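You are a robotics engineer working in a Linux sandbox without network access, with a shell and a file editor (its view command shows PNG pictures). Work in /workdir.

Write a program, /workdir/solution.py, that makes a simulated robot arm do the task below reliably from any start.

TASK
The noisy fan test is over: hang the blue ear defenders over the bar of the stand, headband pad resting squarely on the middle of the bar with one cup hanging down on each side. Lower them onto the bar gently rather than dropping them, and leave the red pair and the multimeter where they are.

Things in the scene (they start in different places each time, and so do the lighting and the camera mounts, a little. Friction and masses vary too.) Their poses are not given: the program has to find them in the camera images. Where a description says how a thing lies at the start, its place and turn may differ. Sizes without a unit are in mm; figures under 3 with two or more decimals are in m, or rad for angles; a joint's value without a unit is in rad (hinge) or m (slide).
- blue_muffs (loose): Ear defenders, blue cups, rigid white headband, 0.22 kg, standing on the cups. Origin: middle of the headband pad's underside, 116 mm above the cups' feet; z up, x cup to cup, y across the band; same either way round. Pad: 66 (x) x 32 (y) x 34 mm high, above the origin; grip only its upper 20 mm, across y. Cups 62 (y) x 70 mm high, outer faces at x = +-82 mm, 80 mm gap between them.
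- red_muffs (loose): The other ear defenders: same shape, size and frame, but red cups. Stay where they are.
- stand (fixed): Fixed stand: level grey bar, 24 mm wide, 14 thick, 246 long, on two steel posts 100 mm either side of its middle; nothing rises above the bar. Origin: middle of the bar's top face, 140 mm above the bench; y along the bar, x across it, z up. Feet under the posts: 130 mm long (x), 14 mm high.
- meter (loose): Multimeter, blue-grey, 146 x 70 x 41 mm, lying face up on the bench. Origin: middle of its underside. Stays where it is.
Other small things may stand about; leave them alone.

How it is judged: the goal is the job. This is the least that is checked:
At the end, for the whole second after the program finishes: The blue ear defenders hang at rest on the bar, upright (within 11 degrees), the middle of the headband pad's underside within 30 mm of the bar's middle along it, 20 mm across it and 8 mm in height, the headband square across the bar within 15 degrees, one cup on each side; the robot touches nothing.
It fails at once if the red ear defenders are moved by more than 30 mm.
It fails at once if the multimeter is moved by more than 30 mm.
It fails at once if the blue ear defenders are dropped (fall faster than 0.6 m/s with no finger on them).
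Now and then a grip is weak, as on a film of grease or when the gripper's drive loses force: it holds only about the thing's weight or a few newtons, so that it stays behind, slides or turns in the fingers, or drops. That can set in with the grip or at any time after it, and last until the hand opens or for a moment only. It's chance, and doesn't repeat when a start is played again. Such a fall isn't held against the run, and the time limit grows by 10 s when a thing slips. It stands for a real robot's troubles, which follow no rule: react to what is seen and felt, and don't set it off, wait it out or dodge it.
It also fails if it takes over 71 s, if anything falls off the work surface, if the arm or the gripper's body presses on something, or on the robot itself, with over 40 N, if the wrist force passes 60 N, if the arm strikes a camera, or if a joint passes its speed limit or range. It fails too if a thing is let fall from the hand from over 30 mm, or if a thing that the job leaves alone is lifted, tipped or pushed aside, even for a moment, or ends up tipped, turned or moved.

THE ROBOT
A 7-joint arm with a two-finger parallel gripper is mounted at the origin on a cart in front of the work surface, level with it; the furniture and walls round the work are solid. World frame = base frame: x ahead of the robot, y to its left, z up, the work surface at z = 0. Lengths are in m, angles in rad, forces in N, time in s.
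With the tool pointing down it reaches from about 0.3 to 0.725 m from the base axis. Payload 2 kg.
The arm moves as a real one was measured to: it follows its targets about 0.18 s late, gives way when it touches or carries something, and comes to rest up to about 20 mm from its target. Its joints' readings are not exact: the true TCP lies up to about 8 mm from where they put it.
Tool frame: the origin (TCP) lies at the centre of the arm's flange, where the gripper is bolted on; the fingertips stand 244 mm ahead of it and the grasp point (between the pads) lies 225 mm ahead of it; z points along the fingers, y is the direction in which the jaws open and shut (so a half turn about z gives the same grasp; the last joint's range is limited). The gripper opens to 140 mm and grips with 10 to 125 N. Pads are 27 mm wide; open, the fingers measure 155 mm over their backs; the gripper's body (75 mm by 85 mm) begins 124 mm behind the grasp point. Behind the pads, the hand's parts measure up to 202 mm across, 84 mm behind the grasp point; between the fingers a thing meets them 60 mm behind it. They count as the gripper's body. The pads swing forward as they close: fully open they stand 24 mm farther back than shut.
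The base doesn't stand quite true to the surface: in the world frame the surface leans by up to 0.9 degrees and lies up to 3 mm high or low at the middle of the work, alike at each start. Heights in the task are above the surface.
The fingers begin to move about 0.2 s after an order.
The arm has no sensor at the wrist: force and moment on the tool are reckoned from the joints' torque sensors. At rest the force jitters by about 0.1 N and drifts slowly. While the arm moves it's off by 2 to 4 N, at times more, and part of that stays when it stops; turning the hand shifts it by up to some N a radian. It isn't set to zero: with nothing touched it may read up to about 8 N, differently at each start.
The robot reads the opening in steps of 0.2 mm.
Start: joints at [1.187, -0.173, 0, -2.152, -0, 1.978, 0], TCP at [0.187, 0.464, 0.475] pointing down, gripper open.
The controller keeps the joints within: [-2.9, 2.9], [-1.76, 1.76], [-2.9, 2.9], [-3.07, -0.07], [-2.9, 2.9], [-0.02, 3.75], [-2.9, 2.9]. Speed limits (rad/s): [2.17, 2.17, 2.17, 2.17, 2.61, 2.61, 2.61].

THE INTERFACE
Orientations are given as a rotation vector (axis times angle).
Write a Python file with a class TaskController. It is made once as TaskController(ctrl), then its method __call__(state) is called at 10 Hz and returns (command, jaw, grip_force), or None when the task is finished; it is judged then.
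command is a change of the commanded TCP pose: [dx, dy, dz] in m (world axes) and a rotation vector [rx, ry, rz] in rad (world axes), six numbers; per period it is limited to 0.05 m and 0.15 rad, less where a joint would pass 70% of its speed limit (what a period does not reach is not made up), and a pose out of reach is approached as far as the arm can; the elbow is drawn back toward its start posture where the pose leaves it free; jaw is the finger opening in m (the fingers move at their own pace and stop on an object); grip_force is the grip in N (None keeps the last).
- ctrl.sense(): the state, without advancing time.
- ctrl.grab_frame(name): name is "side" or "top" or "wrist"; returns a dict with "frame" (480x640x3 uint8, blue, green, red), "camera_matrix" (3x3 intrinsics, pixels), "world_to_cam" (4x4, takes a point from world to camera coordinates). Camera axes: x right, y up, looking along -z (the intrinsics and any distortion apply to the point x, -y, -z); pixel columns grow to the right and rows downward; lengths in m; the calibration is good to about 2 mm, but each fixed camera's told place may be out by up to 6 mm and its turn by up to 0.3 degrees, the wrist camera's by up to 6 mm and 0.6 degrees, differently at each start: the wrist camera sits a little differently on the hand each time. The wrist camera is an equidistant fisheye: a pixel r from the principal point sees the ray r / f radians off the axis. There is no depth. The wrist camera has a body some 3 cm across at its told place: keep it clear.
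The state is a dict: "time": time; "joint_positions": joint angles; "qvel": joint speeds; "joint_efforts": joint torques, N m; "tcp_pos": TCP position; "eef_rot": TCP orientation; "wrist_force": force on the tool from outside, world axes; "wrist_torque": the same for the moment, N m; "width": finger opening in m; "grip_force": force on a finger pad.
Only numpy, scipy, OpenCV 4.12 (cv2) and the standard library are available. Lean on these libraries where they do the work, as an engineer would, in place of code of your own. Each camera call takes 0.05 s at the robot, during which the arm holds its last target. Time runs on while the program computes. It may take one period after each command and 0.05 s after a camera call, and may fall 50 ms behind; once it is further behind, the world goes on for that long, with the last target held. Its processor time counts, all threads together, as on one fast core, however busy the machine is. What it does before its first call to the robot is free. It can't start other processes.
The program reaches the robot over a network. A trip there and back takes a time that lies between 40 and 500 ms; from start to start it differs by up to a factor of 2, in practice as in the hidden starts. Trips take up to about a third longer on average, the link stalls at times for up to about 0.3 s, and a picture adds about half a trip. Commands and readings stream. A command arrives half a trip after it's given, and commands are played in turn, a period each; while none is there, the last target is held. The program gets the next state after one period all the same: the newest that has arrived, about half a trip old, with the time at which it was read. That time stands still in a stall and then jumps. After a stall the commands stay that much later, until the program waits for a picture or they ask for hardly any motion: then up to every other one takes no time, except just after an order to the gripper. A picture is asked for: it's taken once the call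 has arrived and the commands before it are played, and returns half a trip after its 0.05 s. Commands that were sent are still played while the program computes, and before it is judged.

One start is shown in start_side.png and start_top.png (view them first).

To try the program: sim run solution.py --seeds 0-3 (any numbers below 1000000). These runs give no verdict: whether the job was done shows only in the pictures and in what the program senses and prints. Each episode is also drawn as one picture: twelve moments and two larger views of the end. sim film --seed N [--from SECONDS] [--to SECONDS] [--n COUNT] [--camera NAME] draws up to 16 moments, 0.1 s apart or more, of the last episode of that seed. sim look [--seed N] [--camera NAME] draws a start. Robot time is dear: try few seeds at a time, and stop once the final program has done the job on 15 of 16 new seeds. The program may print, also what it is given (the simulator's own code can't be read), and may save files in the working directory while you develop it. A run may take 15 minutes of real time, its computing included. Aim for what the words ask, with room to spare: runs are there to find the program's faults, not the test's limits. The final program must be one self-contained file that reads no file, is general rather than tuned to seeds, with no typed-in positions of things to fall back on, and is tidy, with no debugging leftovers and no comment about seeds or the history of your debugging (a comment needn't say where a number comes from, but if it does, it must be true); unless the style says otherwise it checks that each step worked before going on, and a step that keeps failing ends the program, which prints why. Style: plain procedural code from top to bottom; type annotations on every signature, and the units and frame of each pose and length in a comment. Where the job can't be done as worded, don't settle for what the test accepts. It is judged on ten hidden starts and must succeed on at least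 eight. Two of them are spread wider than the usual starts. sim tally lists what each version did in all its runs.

View /workdir/start_side.png

View /workdir/start_top.png

```bash
cd /workdir; ls -la; sim --help; sim run --help; sim look --help; sim film --help; nproc; python3 -V
```

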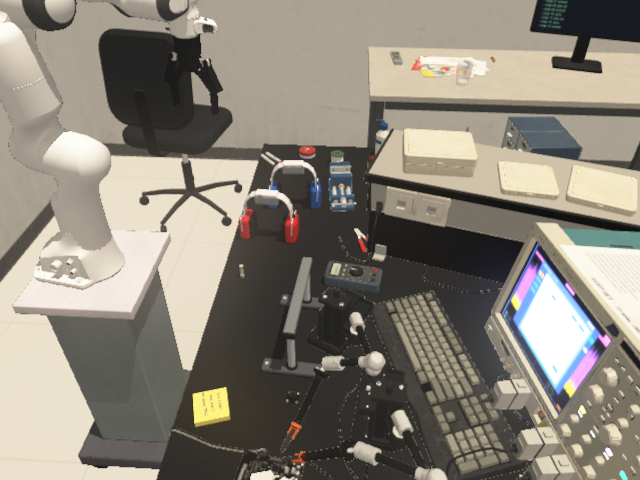

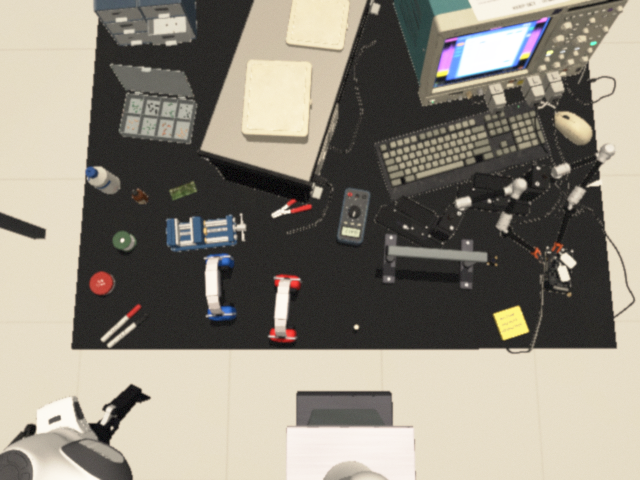

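```text
total 888
drwxr-xr-x  3 agent agent   4096 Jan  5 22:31 .
drwxr-xr-x 23 root  root    4096 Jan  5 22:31 ..
drwxr-xr-x  2 agent agent   4096 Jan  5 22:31 pics
-rw-r--r--  1 agent agent 421249 Jan  1  1970 start_side.png
-rw-r--r--  1 agent agent 472180 Jan  1  1970 start_top.png
usage: sim [-h] {run,look,film,tally} ...

positional arguments:
  {run,look,film,tally}

options:
  -h, --help            show this help message and exit
usage: sim run [-h] [--seeds SEEDS] [--film] program

positional arguments:
  program

options:
  -h, --help     show this help message and exit
  --seeds SEEDS
  --film
usage: sim look [-h] [--seed SEED] [--camera CAMERA]

options:
  -h, --help       show this help message and exit
  --seed SEED
  --camera CAMERA
usage: sim film [-h] [--seed SEED] [--from START] [--to STOP] [--n N]
                [--camera CAMERA]

options:
  -h, --help       show this help message and exit
  --seed SEED
  --from START
  --to STOP
  --n N
  --camera CAMERA
4
Python 3.13.15
```

```bash
cd /workdir; for s in 1 2 3 4 5 6; do sim look --seed $s --camera top; done; sim look --seed 1 --camera wrist; sim look --seed 1; ls pics; sim tally
```

```text
picture: /workdir/pics/look_1.png
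picture: /workdir/pics/look_2.png
picture: /workdir/pics/look_3.png
picture: /workdir/pics/look_4.png
picture: /workdir/pics/look_5.png
picture: /workdir/pics/look_6.png
picture: /workdir/pics/look_7.png
picture: /workdir/pics/look_8.png
look_1.png
look_2.png
look_3.png
look_4.png
look_5.png
look_6.png
look_7.png
look_8.png
no runs yet
```

```bash
cd /workdir; python3 -c "
import cv2,numpy as np
I=[cv2.imread(f'pics/look_{i}.png') for i in range(1,9)]
print([i.shape for i in I])
cv2.imwrite('m.png',np.vstack([np.hstack(I[0:3]),np.hstack(I[3:6])]))"
```

View /workdir/m.png

View /workdir/pics/look_7.png

View /workdir/pics/look_8.png

```text
[(480, 640, 3), (480, 640, 3), (480, 640, 3), (480, 640, 3), (480, 640, 3), (480, 640, 3), (480, 640, 3), (480, 640, 3)]
```

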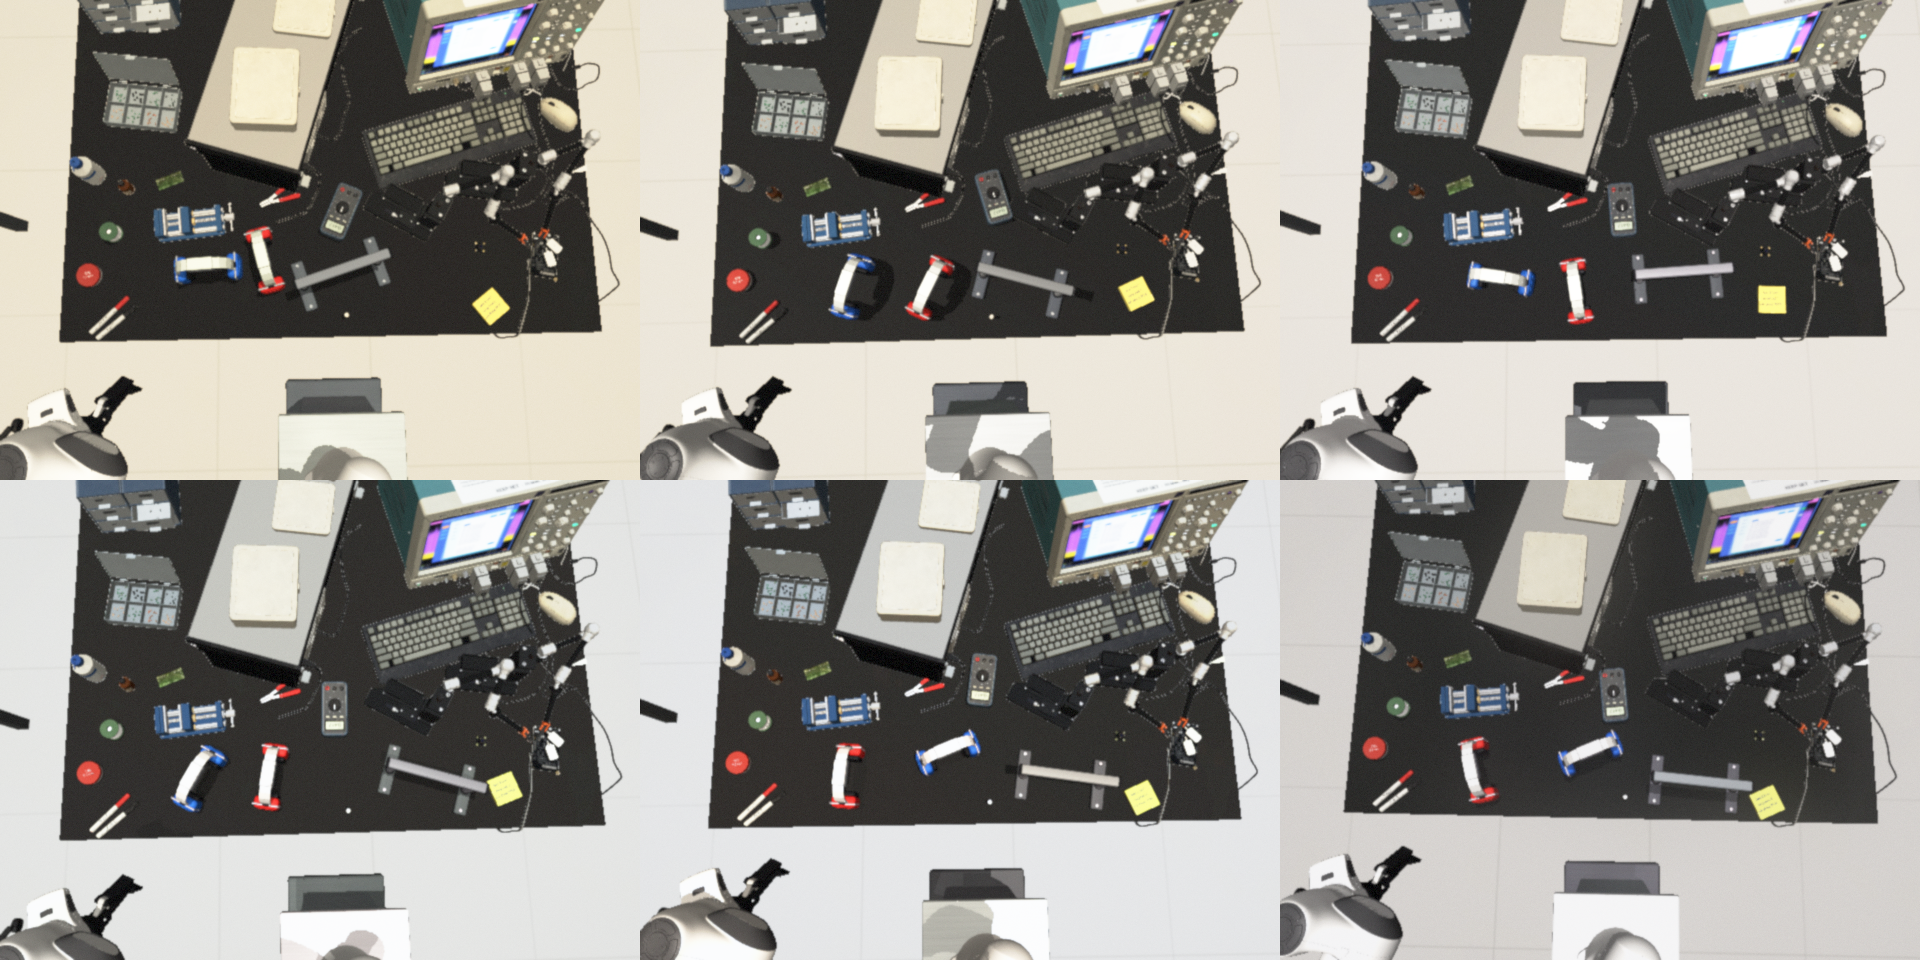

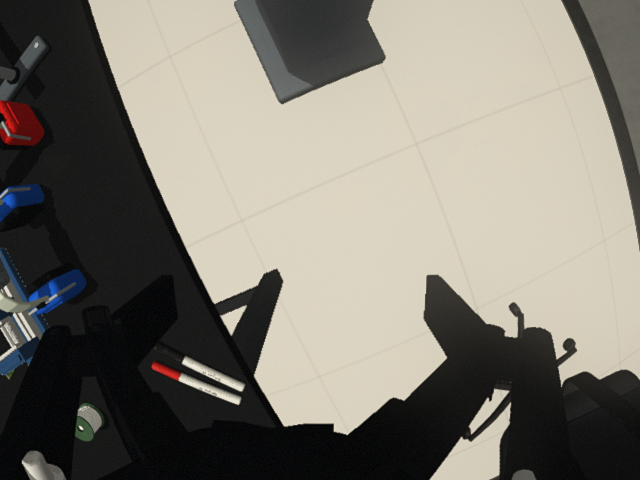

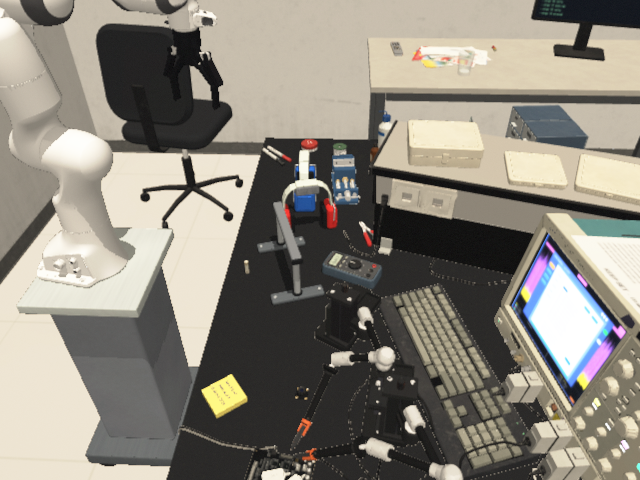

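```bash
cd /workdir; mkdir -p d; cat > probe.py <<'E'
import numpy as np,pickle,time,os
np.set_printoptions(precision=4,suppress=True)
class TaskController:
    def __init__(s,ctrl): s.c=ctrl
    def __call__(s,st):
        print(st)
        D={}
        for n in('top','side','wrist'):
            D[n]=s.c.grab_frame(n); print(n,D[n]['camera_matrix'],np.linalg.inv(D[n]['world_to_cam']),s.c.sense()['time'],list(D[n]))
        D['st']=st
        pickle.dump(D,open('/workdir/d/p_%d.pkl'%time.time_ns(),'wb'))
        return None
E
sim run probe.py --seeds 1-2; ls d
```

```text
seed 1: ran (2.78 s)
  peaks (forces smoothed over 0.04 s; joint_speed as a share of its limit): {'wrist_N': 0.04, 'joint_speed': 0.0}
  printed:
    {'time': 0.0, 'joint_positions': array([ 1.187 , -0.1716,  0.    , -2.1531,  0.    ,  1.9782, -0.    ]), 'qvel': array([-0.003 ,  0.    ,  0.0036,  0.0027,  0.002 ,  0.0023,  0.0015]), 'joint_efforts': array([  0.5635, -26.6956,   0.3996,  25.3284,   0.6442,   3.204 ,
            -0.2003]), 'tcp_pos': array([0.1872, 0.4636, 0.4735]), 'eef_rot': array([ 2.6028,  1.756 , -0.0043]), 'wrist_force': array([-0.1997, -3.3399, -0.9172]), 'wrist_torque': array([-0.1428,  0.0435, -0.1634]), 'grip_force': 0.0, 'width': 0.14001}
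    top [[534.131    0.     320.5705]
     [  0.     534.131  237.3458]
     [  0.       0.       1.    ]] [[-0.0191  0.987  -0.1596  0.37  ]
     [-0.9997 -0.0207 -0.0087  0.0385]
     [-0.0119  0.1594  0.9871  1.3913]
     [ 0.      0.      0.      1.    ]] 0.3333 ['frame', 'camera_matrix', 'world_to_cam']
    side [[517.8348   0.     322.7596]
     [  0.     517.8348 232.905 ]
     [  0.       0.       1.    ]] [[ 0.9988 -0.0226  0.0432  0.6508]
     [ 0.0481  0.6076 -0.7928 -1.0139]
     [-0.0083  0.7939  0.608   0.8901]
     [ 0.      0.      0.      1.    ]] 0.8667 ['frame', 'camera_matrix', 'world_to_cam']
    wrist [[391.1858   0.     320.9348]
     [  0.     391.1858 244.0121]
     [  0.       0.       1.    ]] [[-0.9275 -0.3652 -0.0795  0.1518]
     [ 0.3738 -0.9065 -0.1963  0.401 ]
     [-0.0004 -0.2118  0.9773  0.4543]
     [ 0.      0.      0.      1.    ]] 1.325 ['frame', 'camera_matrix', 'world_to_cam']
seed 2: ran (3.76 s)
  peaks (forces smoothed over 0.04 s; joint_speed as a share of its limit): {'wrist_N': 0.04, 'joint_speed': 0.0}
  printed:
    {'time': 0.0, 'joint_positions': array([ 1.187 , -0.1716,  0.    , -2.1531, -0.    ,  1.9782,  0.    ]), 'qvel': array([ 0.0021,  0.0014,  0.002 , -0.0028,  0.0015,  0.0005,  0.0004]), 'joint_efforts': array([ -0.1636, -28.1015,  -0.3104,  25.6991,   0.3952,   2.8965,
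            -0.0584]), 'tcp_pos': array([0.1872, 0.4636, 0.4735]), 'eef_rot': array([ 2.6028,  1.756 , -0.0043]), 'wrist_force': array([-0.1712, -0.1818, -3.2865]), 'wrist_torque': array([ 0.1312,  0.2205, -0.0221]), 'grip_force': 0.0, 'width': 0.14001}
    top [[534.131    0.     320.5705]
     [  0.     534.131  237.3458]
     [  0.       0.       1.    ]] [[-0.029   0.9834 -0.1792  0.3563]
     [-0.9993 -0.0328 -0.018   0.0305]
     [-0.0236  0.1785  0.9836  1.42  ]
     [ 0.      0.      0.      1.    ]] 0.55 ['frame', 'camera_matrix', 'world_to_cam']
    side [[517.8348   0.     322.7596]
     [  0.     517.8348 232.905 ]
     [  0.       0.       1.    ]] [[ 0.9994 -0.0091  0.0332  0.6559]
     [ 0.0324  0.5774 -0.8158 -1.0189]
     [-0.0118  0.8164  0.5774  0.8851]
     [ 0.      0.      0.      1.    ]] 1.3583 ['frame', 'camera_matrix', 'world_to_cam']
    wrist [[391.1858   0.     320.9348]
     [  0.     391.1858 244.0121]
     [  0.       0.       1.    ]] [[-0.9275 -0.3652 -0.0795  0.1518]
     [ 0.3738 -0.9065 -0.1963  0.401 ]
     [-0.0004 -0.2118  0.9773  0.4543]
     [ 0.      0.      0.      1.    ]] 2.1917 ['frame', 'camera_matrix', 'world_to_cam']
2 run
p_1799188556505515407.pkl
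p_1799188556816529300.pkl
```

```bash
cd /workdir; cat > a.py <<'E'
import numpy as np,pickle,glob,cv2
from scipy.spatial.transform import Rotation as R
np.set_printoptions(precision=4,suppress=True)
out=[]
for f in sorted(glob.glob('d/p_*')):
    D=pickle.load(open(f,'rb'));st=D['st']
    T=np.eye(4);T[:3,:3]=R.from_rotvec(st['eef_rot']).as_matrix();T[:3,3]=st['tcp_pos']
    print(T);print(np.linalg.inv(T)@np.linalg.inv(D['wrist']['world_to_cam']))
    c=D['top']
    row=[]
    for z in (0,.145):
        xs=np.arange(.85,.25,-.001);ys=np.arange(.5,-.5,-.001)
        X,Y=np.meshgrid(xs,ys,indexing='ij');P=np.stack([X,Y,0*X+z,0*X+1],-1)@c['world_to_cam'].T
        K=c['camera_matrix'];u=K[0,2]+K[0,0]*P[...,0]/-P[...,2];v=K[1,2]+K[1,1]*P[...,1]/P[...,2]
        im=cv2.remap(c['frame'],u.astype('f4'),v.astype('f4'),cv2.INTER_CUBIC)
        im[::100,::4]=(0,255,0);im[::4,::100]=(0,255,0)
        row.append(im)
    out.append(np.hstack(row))
cv2.imwrite('m.png',np.vstack(out))
cv2.imwrite('m2.png',cv2.resize(D['side']['frame'][110:380,200:440],None,fx=4,fy=4,interpolation=cv2.INTER_CUBIC))
E
python3 a.py
```

View /workdir/m.png

View /workdir/m2.png

```text
[[ 0.3744  0.9273 -0.0012  0.1872]
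 [ 0.9272 -0.3744 -0.0031  0.4636]
 [-0.0033 -0.     -1.      0.4735]
 [ 0.      0.      0.      1.    ]]
[[-0.0007 -0.9766 -0.215  -0.0713]
 [-1.      0.0008 -0.0002 -0.0094]
 [ 0.0004  0.215  -0.9766  0.0195]
 [ 0.      0.      0.      1.    ]]
[[ 0.3744  0.9273 -0.0012  0.1872]
 [ 0.9273 -0.3744 -0.003   0.4636]
 [-0.0033  0.     -1.      0.4735]
 [ 0.      0.      0.      1.    ]]
[[-0.0007 -0.9766 -0.215  -0.0713]
 [-1.      0.0007 -0.0002 -0.0094]
 [ 0.0004  0.215  -0.9766  0.0195]
 [ 0.      0.      0.      1.    ]]
```

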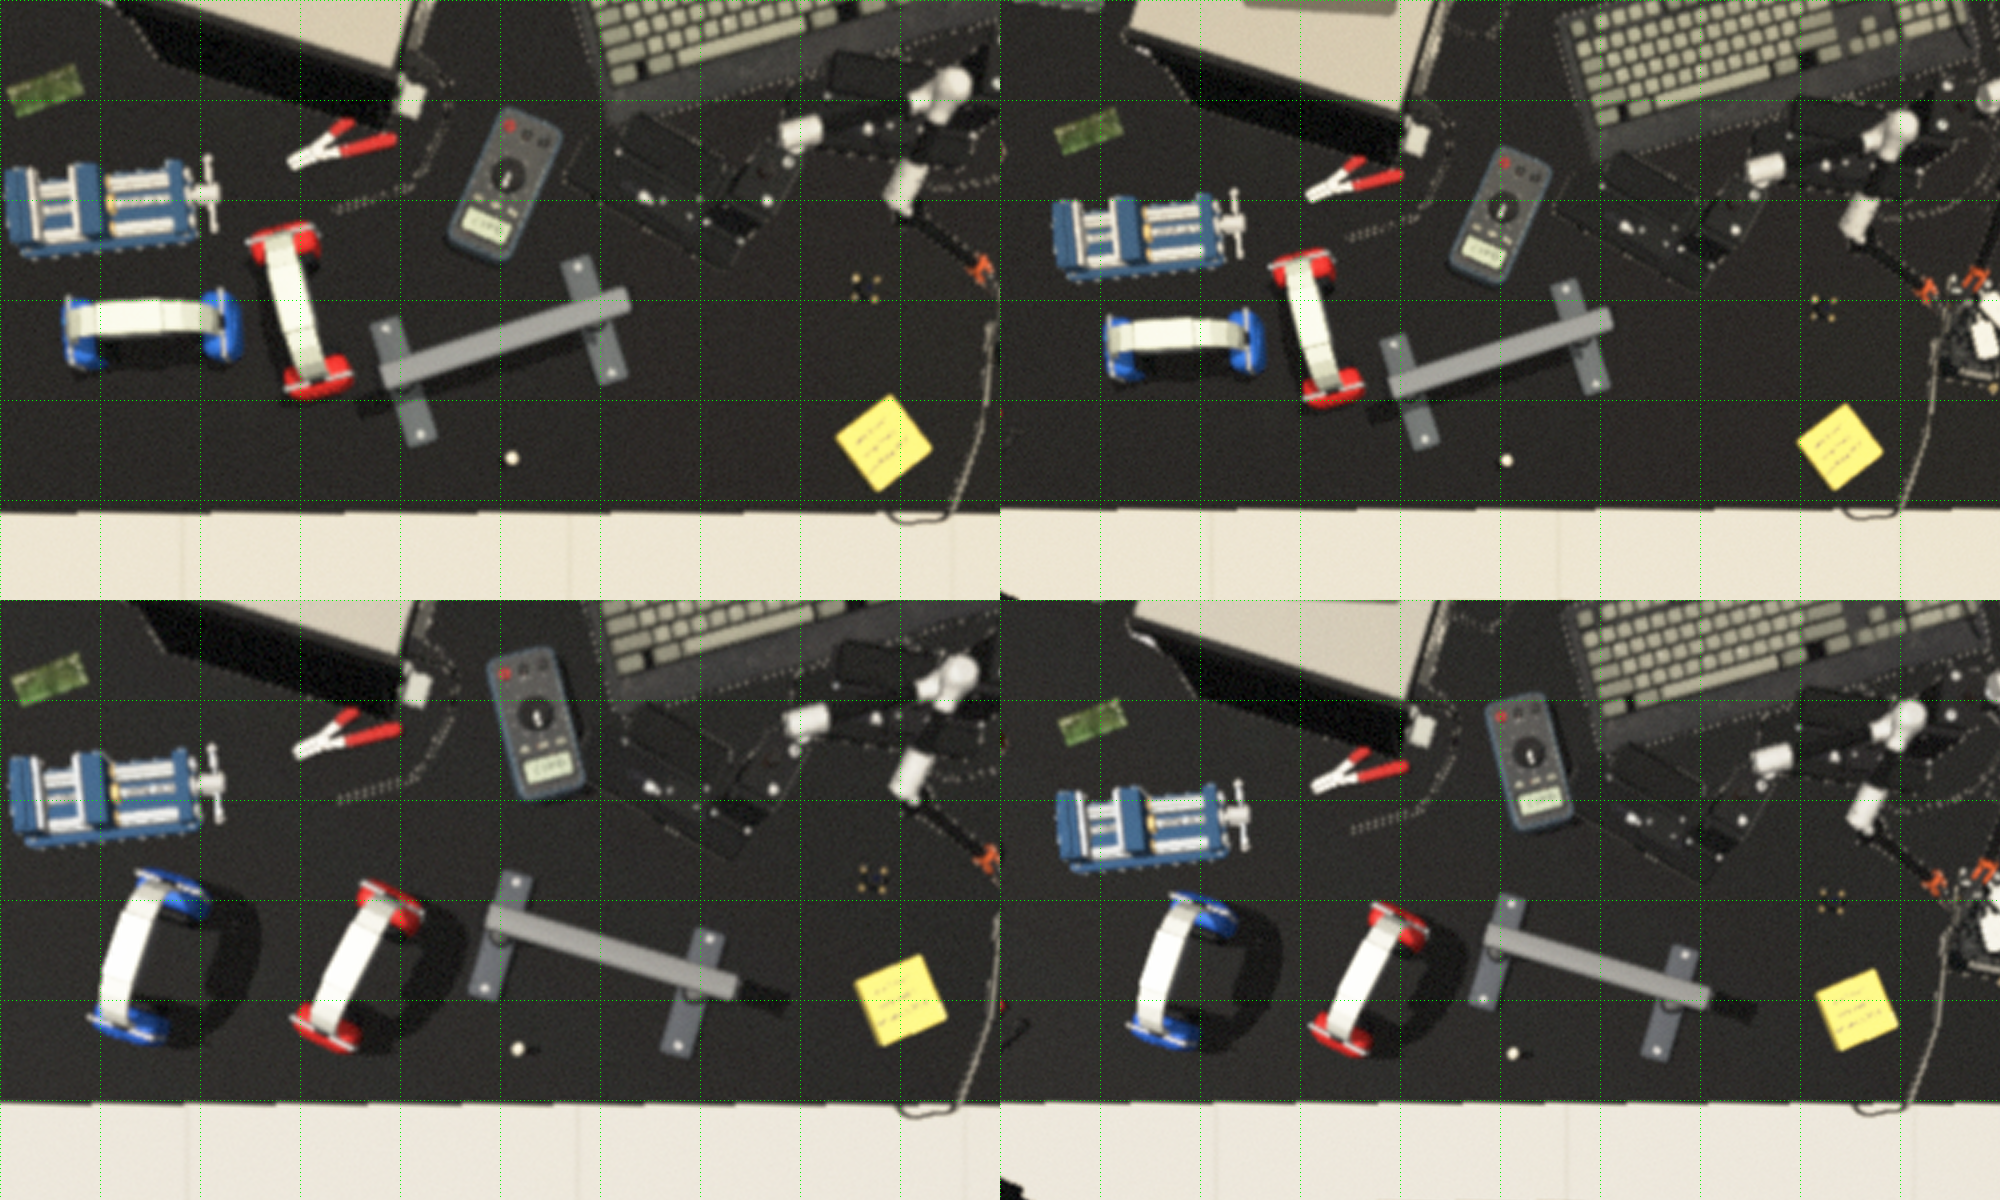

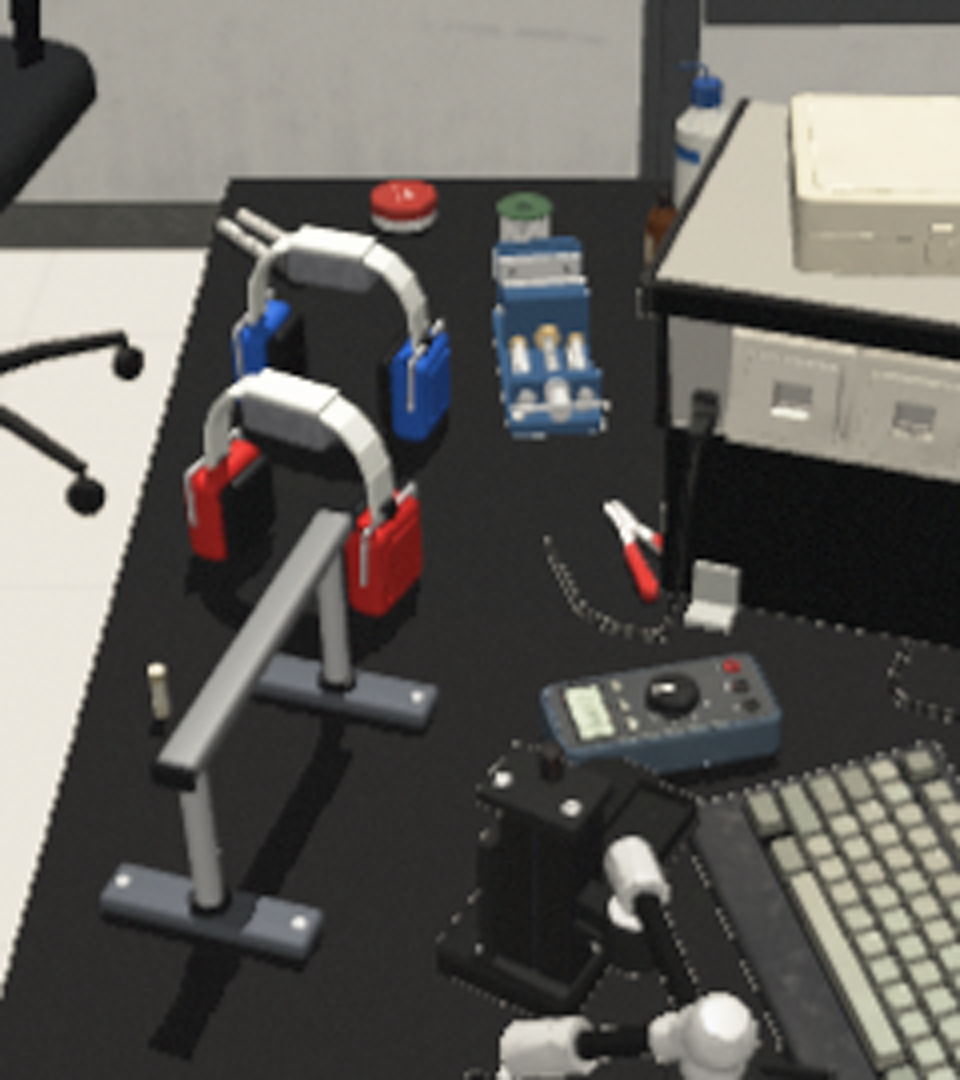

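```bash
cd /workdir; for s in $(seq 7 36); do sim look --seed $s --camera top >/dev/null; done; ls pics | wc -l
cat > vis.py <<'E'
import cv2
import numpy as np
from scipy.spatial.transform import Rotation
MAP_STEP=0.004
MAP_CORNER=np.array([0.15,-0.8])
MAP_SHAPE=(401,186)
def project(shot, points):
    cam = (points @ shot["world_to_cam"][:3, :3].T + shot["world_to_cam"][:3, 3]) * [1, -1, -1]
    if shot.get("fisheye"):
        radius = np.maximum(np.hypot(cam[..., 0], cam[..., 1]), 1e-9)
        plane = cam[..., :2] * (np.arctan2(radius, cam[..., 2]) / radius)[..., None]
    else:
        plane = cam[..., :2] / cam[..., 2:]
    K = shot["camera_matrix"]
    return plane * np.diag(K)[:2] + K[:2, 2]
def plan_view(shot,image,height):
    rows,cols=np.indices(MAP_SHAPE)
    pts=np.dstack([MAP_CORNER[0]+cols*MAP_STEP,MAP_CORNER[1]+rows*MAP_STEP,np.full(MAP_SHAPE,height)])
    return cv2.remap(image.astype(np.float32),project(shot,pts).astype(np.float32),None,cv2.INTER_LINEAR)
def patch_mean(view,yaw,cx,cy,sx,sy):
    n=int(np.hypot(abs(cx)+sx/2,abs(cy)+sy/2)/MAP_STEP)+1
    y,x=np.mgrid[-n:n+1,-n:n+1]*MAP_STEP
    u=x*np.cos(yaw)+y*np.sin(yaw)-cx; v=y*np.cos(yaw)-x*np.sin(yaw)-cy
    k=np.clip((sx/2-abs(u))/MAP_STEP+.5,0,1)*np.clip((sy/2-abs(v))/MAP_STEP+.5,0,1)
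    return cv2.filter2D(view,-1,(k/k.sum()).astype(np.float32))
def find_muffs(shot):
    hsv=cv2.cvtColor(shot['frame'],cv2.COLOR_BGR2HSV)
    blue=plan_view(shot,cv2.inRange(hsv,(103,165,70),(125,255,255))/255,0.06)
    white=plan_view(shot,cv2.inRange(hsv,(0,0,140),(180,70,255))/255,0.145)
    best=(-9,)
    for yaw in np.radians(np.arange(-90,90,6)):
        cups=np.minimum(patch_mean(blue,yaw,.07,0,.03,.066),patch_mean(blue,yaw,-.07,0,.03,.066))
        s=np.sqrt(np.maximum(cups,0))*patch_mean(white,yaw,0,0,.12,.03)
        _,v,_,loc=cv2.minMaxLoc(s)
        best=max(best,(v,*(MAP_CORNER+np.array(loc)*MAP_STEP),yaw))
    return best
def find_stand(shot,avoid=None):
    g=np.log(cv2.cvtColor(shot['frame'],cv2.COLOR_BGR2GRAY)+10.)
    top=plan_view(shot,g,.14); low=plan_view(shot,g,.014)
    best=(-9,)
    for yaw in np.radians(np.arange(-90,90,4)):
        bar=patch_mean(top,yaw,0,0,.016,.238)
        sd=np.sqrt(np.maximum(patch_mean(top*top,yaw,0,0,.016,.238)-bar**2,0))
        fl=np.maximum(patch_mean(top,yaw,.022,0,.012,.24),patch_mean(top,yaw,-.022,0,.012,.24))
        s=bar-fl-1.5*sd
        if avoid is not None: cv2.circle(s,tuple(((np.array(avoid)-MAP_CORNER)/MAP_STEP).astype(int).tolist()),20,-9,-1)
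        _,v,_,loc=cv2.minMaxLoc(s)
        best=max(best,(v,*(MAP_CORNER+np.array(loc)*MAP_STEP),yaw))
    return best
E
cat > t.py <<'E'
from vis import *
import pickle,glob,time
cv2.setNumThreads(1)
D=pickle.load(open(sorted(glob.glob('d/p_*'))[0],'rb'))['top']
sift=cv2.SIFT_create();k0,d0=sift.detectAndCompute(D['frame'],None)
out=[]
for i in list(range(1,7))+list(range(9,39)):
    im=cv2.imread(f'pics/look_{i}.png');k,d=sift.detectAndCompute(im,None)
    m=[a for a,b in cv2.BFMatcher().knnMatch(d,d0,k=2) if a.distance<.7*b.distance]
    H,_=cv2.findHomography(np.float32([k[a.queryIdx].pt for a in m]),np.float32([k0[a.trainIdx].pt for a in m]),cv2.RANSAC,2)
    s=dict(D,frame=cv2.warpPerspective(im,H,(640,480)))
    t=time.time();a=find_muffs(s);b=find_stand(s);t=time.time()-t;c=find_stand(s,b[1:3])
    print(i,np.round(a,3),np.round(b,3),np.round(c,2),round(t,2))
    f=s['frame'].copy()
    for p,z,L,o in((a,.15,.07,0),(b,.14,.123,np.pi/2)):
        e=np.array([np.cos(p[3]+o),np.sin(p[3]+o),0])*L;c=np.array([p[1],p[2],z])
        u=project(s,np.array([c-e,c+e])).round().astype(int);cv2.line(f,tuple(u[0].tolist()),tuple(u[1].tolist()),(0,200,0),1)
    out.append(f[170:350,140:540])
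cv2.imwrite('m.png',np.vstack([np.hstack(out[i:i+4]) for i in range(0,36,4)]))
E
python3 t.py
```

View /workdir/m.png

```text
38
1 [ 0.455  0.518  0.328 -1.466] [0.748 0.498 0.    0.314] [0.58 0.15 0.03 0.03] 0.75
2 [ 0.463  0.474  0.344 -0.314] [ 0.658  0.478 -0.092 -0.314] [ 0.42  0.15 -0.    0.03] 0.73
3 [0.367 0.494 0.32  1.466] [ 0.843  0.498 -0.132  0.035] [ 0.34  0.29 -0.62 -1.43] 0.73
4 [ 0.488  0.482  0.356 -0.524] [ 0.742  0.466 -0.216 -0.314] [0.57 0.15 0.02 0.03] 0.74
5 [ 0.475  0.518  0.096 -1.152] [ 0.811  0.45  -0.2   -0.175] [0.37 0.15 0.03 0.03] 0.73
6 [ 0.398  0.502  0.08  -1.152] [ 0.707  0.434 -0.188 -0.105] [0.34 0.15 0.02 0.1 ] 0.72
9 [ 0.477  0.482  0.344 -1.361] [ 0.71   0.49  -0.104 -0.175] [0.32 0.15 0.03 0.03] 0.71
10 [0.403 0.506 0.144 0.524] [ 0.926  0.57  -0.044  0.175] [0.51 0.15 0.02 0.03] 0.71
11 [ 0.421  0.522  0.204 -0.209] [ 0.882  0.494 -0.108  0.175] [0.52 0.15 0.03 0.03] 0.7
12 [0.348 0.474 0.348 1.047] [ 0.746  0.574 -0.196 -0.244] [ 0.3   0.29 -0.62 -1.36] 0.69
13 [0.485 0.458 0.128 1.466] [ 0.62   0.566 -0.164 -0.314] [0.57 0.15 0.03 0.03] 0.71
14 [ 0.485  0.546  0.26  -0.838] [ 0.621  0.554 -0.044 -0.244] [0.36 0.15 0.03 0.1 ] 0.69
15 [ 0.376  0.526  0.204 -0.733] [ 0.567  0.578 -0.036 -0.314] [ 0.39  0.35 -0.61 -1.43] 0.7
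16 [0.477 0.482 0.108 1.466] [ 0.807  0.462 -0.188  0.244] [ 0.41  0.33 -0.62 -1.43] 0.71
17 [ 0.292  0.526  0.216 -0.942] [ 0.805  0.446 -0.12  -0.314] [0.7  0.15 0.03 0.03] 0.72
18 [0.481 0.466 0.384 0.733] [ 0.771  0.534 -0.12  -0.105] [0.4  0.15 0.03 0.1 ] 0.74
19 [ 0.351  0.526  0.12  -0.105] [ 0.708  0.534 -0.192 -0.105] [0.39 0.15 0.03 0.03] 0.72
20 [ 0.443  0.514  0.184 -0.628] [ 0.702  0.558 -0.148 -0.314] [ 0.37  0.32 -0.62 -1.43] 0.7
21 [ 0.149  0.442  0.284 -0.628] [ 0.724  0.502 -0.092 -0.314] [ 0.3   0.33 -0.62 -1.36] 0.69
22 [0.47  0.494 0.164 0.209] [0.586 0.15  0.032 0.035] [ 0.5   0.48 -0.11  0.03] 0.68
23 [0.261 0.462 0.256 0.524] [ 0.738  0.474 -0.212 -0.314] [0.69 0.15 0.02 0.03] 0.68
24 [ 0.48   0.494  0.172 -1.152] [ 0.724  0.426 -0.264  0.105] [ 0.27  0.29 -0.62 -1.36] 0.67
25 [ 0.416  0.414  0.372 -1.571] [ 0.788  0.57  -0.136 -0.244] [ 0.3   0.29 -0.62 -1.36] 0.67
26 [ 0.341  0.466  0.364 -0.838] [ 0.722  0.482 -0.208  0.035] [0.58 0.15 0.02 0.03] 0.69
27 [0.262 0.47  0.364 0.733] [ 0.707  0.502 -0.172 -0.105] [0.48 0.15 0.03 0.03] 0.69
28 [0.269 0.398 0.208 1.361] [ 0.654  0.446 -0.284  0.175] [ 0.27  0.55 -0.64 -1.29] 0.73
29 [ 0.502  0.47   0.288 -1.047] [ 0.825  0.45  -0.08  -0.105] [0.63 0.15 0.03 0.03] 0.72
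30 [ 0.453  0.498  0.376 -1.571] [ 0.838  0.522 -0.1   -0.314] [0.5  0.15 0.03 0.03] 0.75
31 [0.475 0.442 0.392 0.209] [ 0.753  0.454 -0.04  -0.175] [ 0.32  0.55 -0.64 -1.29] 0.75
32 [ 0.356  0.438  0.108 -1.152] [ 0.748  0.45  -0.208  0.035] [0.66 0.15 0.03 0.03] 0.74
33 [ 0.461  0.45   0.232 -0.733] [ 0.811  0.534 -0.148 -0.035] [0.5  0.15 0.03 0.03] 0.74
34 [0.467 0.426 0.16  0.628] [0.811 0.15  0.028 0.035] [ 0.75  0.5  -0.06 -0.1 ] 0.71
35 [ 0.497  0.518  0.42  -1.361] [ 0.646  0.514 -0.064 -0.175] [0.6  0.15 0.02 0.03] 0.74
36 [ 0.363  0.51   0.064 -0.838] [ 0.651  0.454 -0.224  0.105] [0.34 0.15 0.03 0.03] 0.73
37 [0.256 0.458 0.152 1.047] [ 0.672  0.49  -0.148  0.314] [0.29 0.15 0.02 0.03] 0.73
38 [0.447 0.458 0.432 0.733] [ 0.684  0.462 -0.08  -0.035] [0.48 0.15 0.02 0.03] 0.74
```

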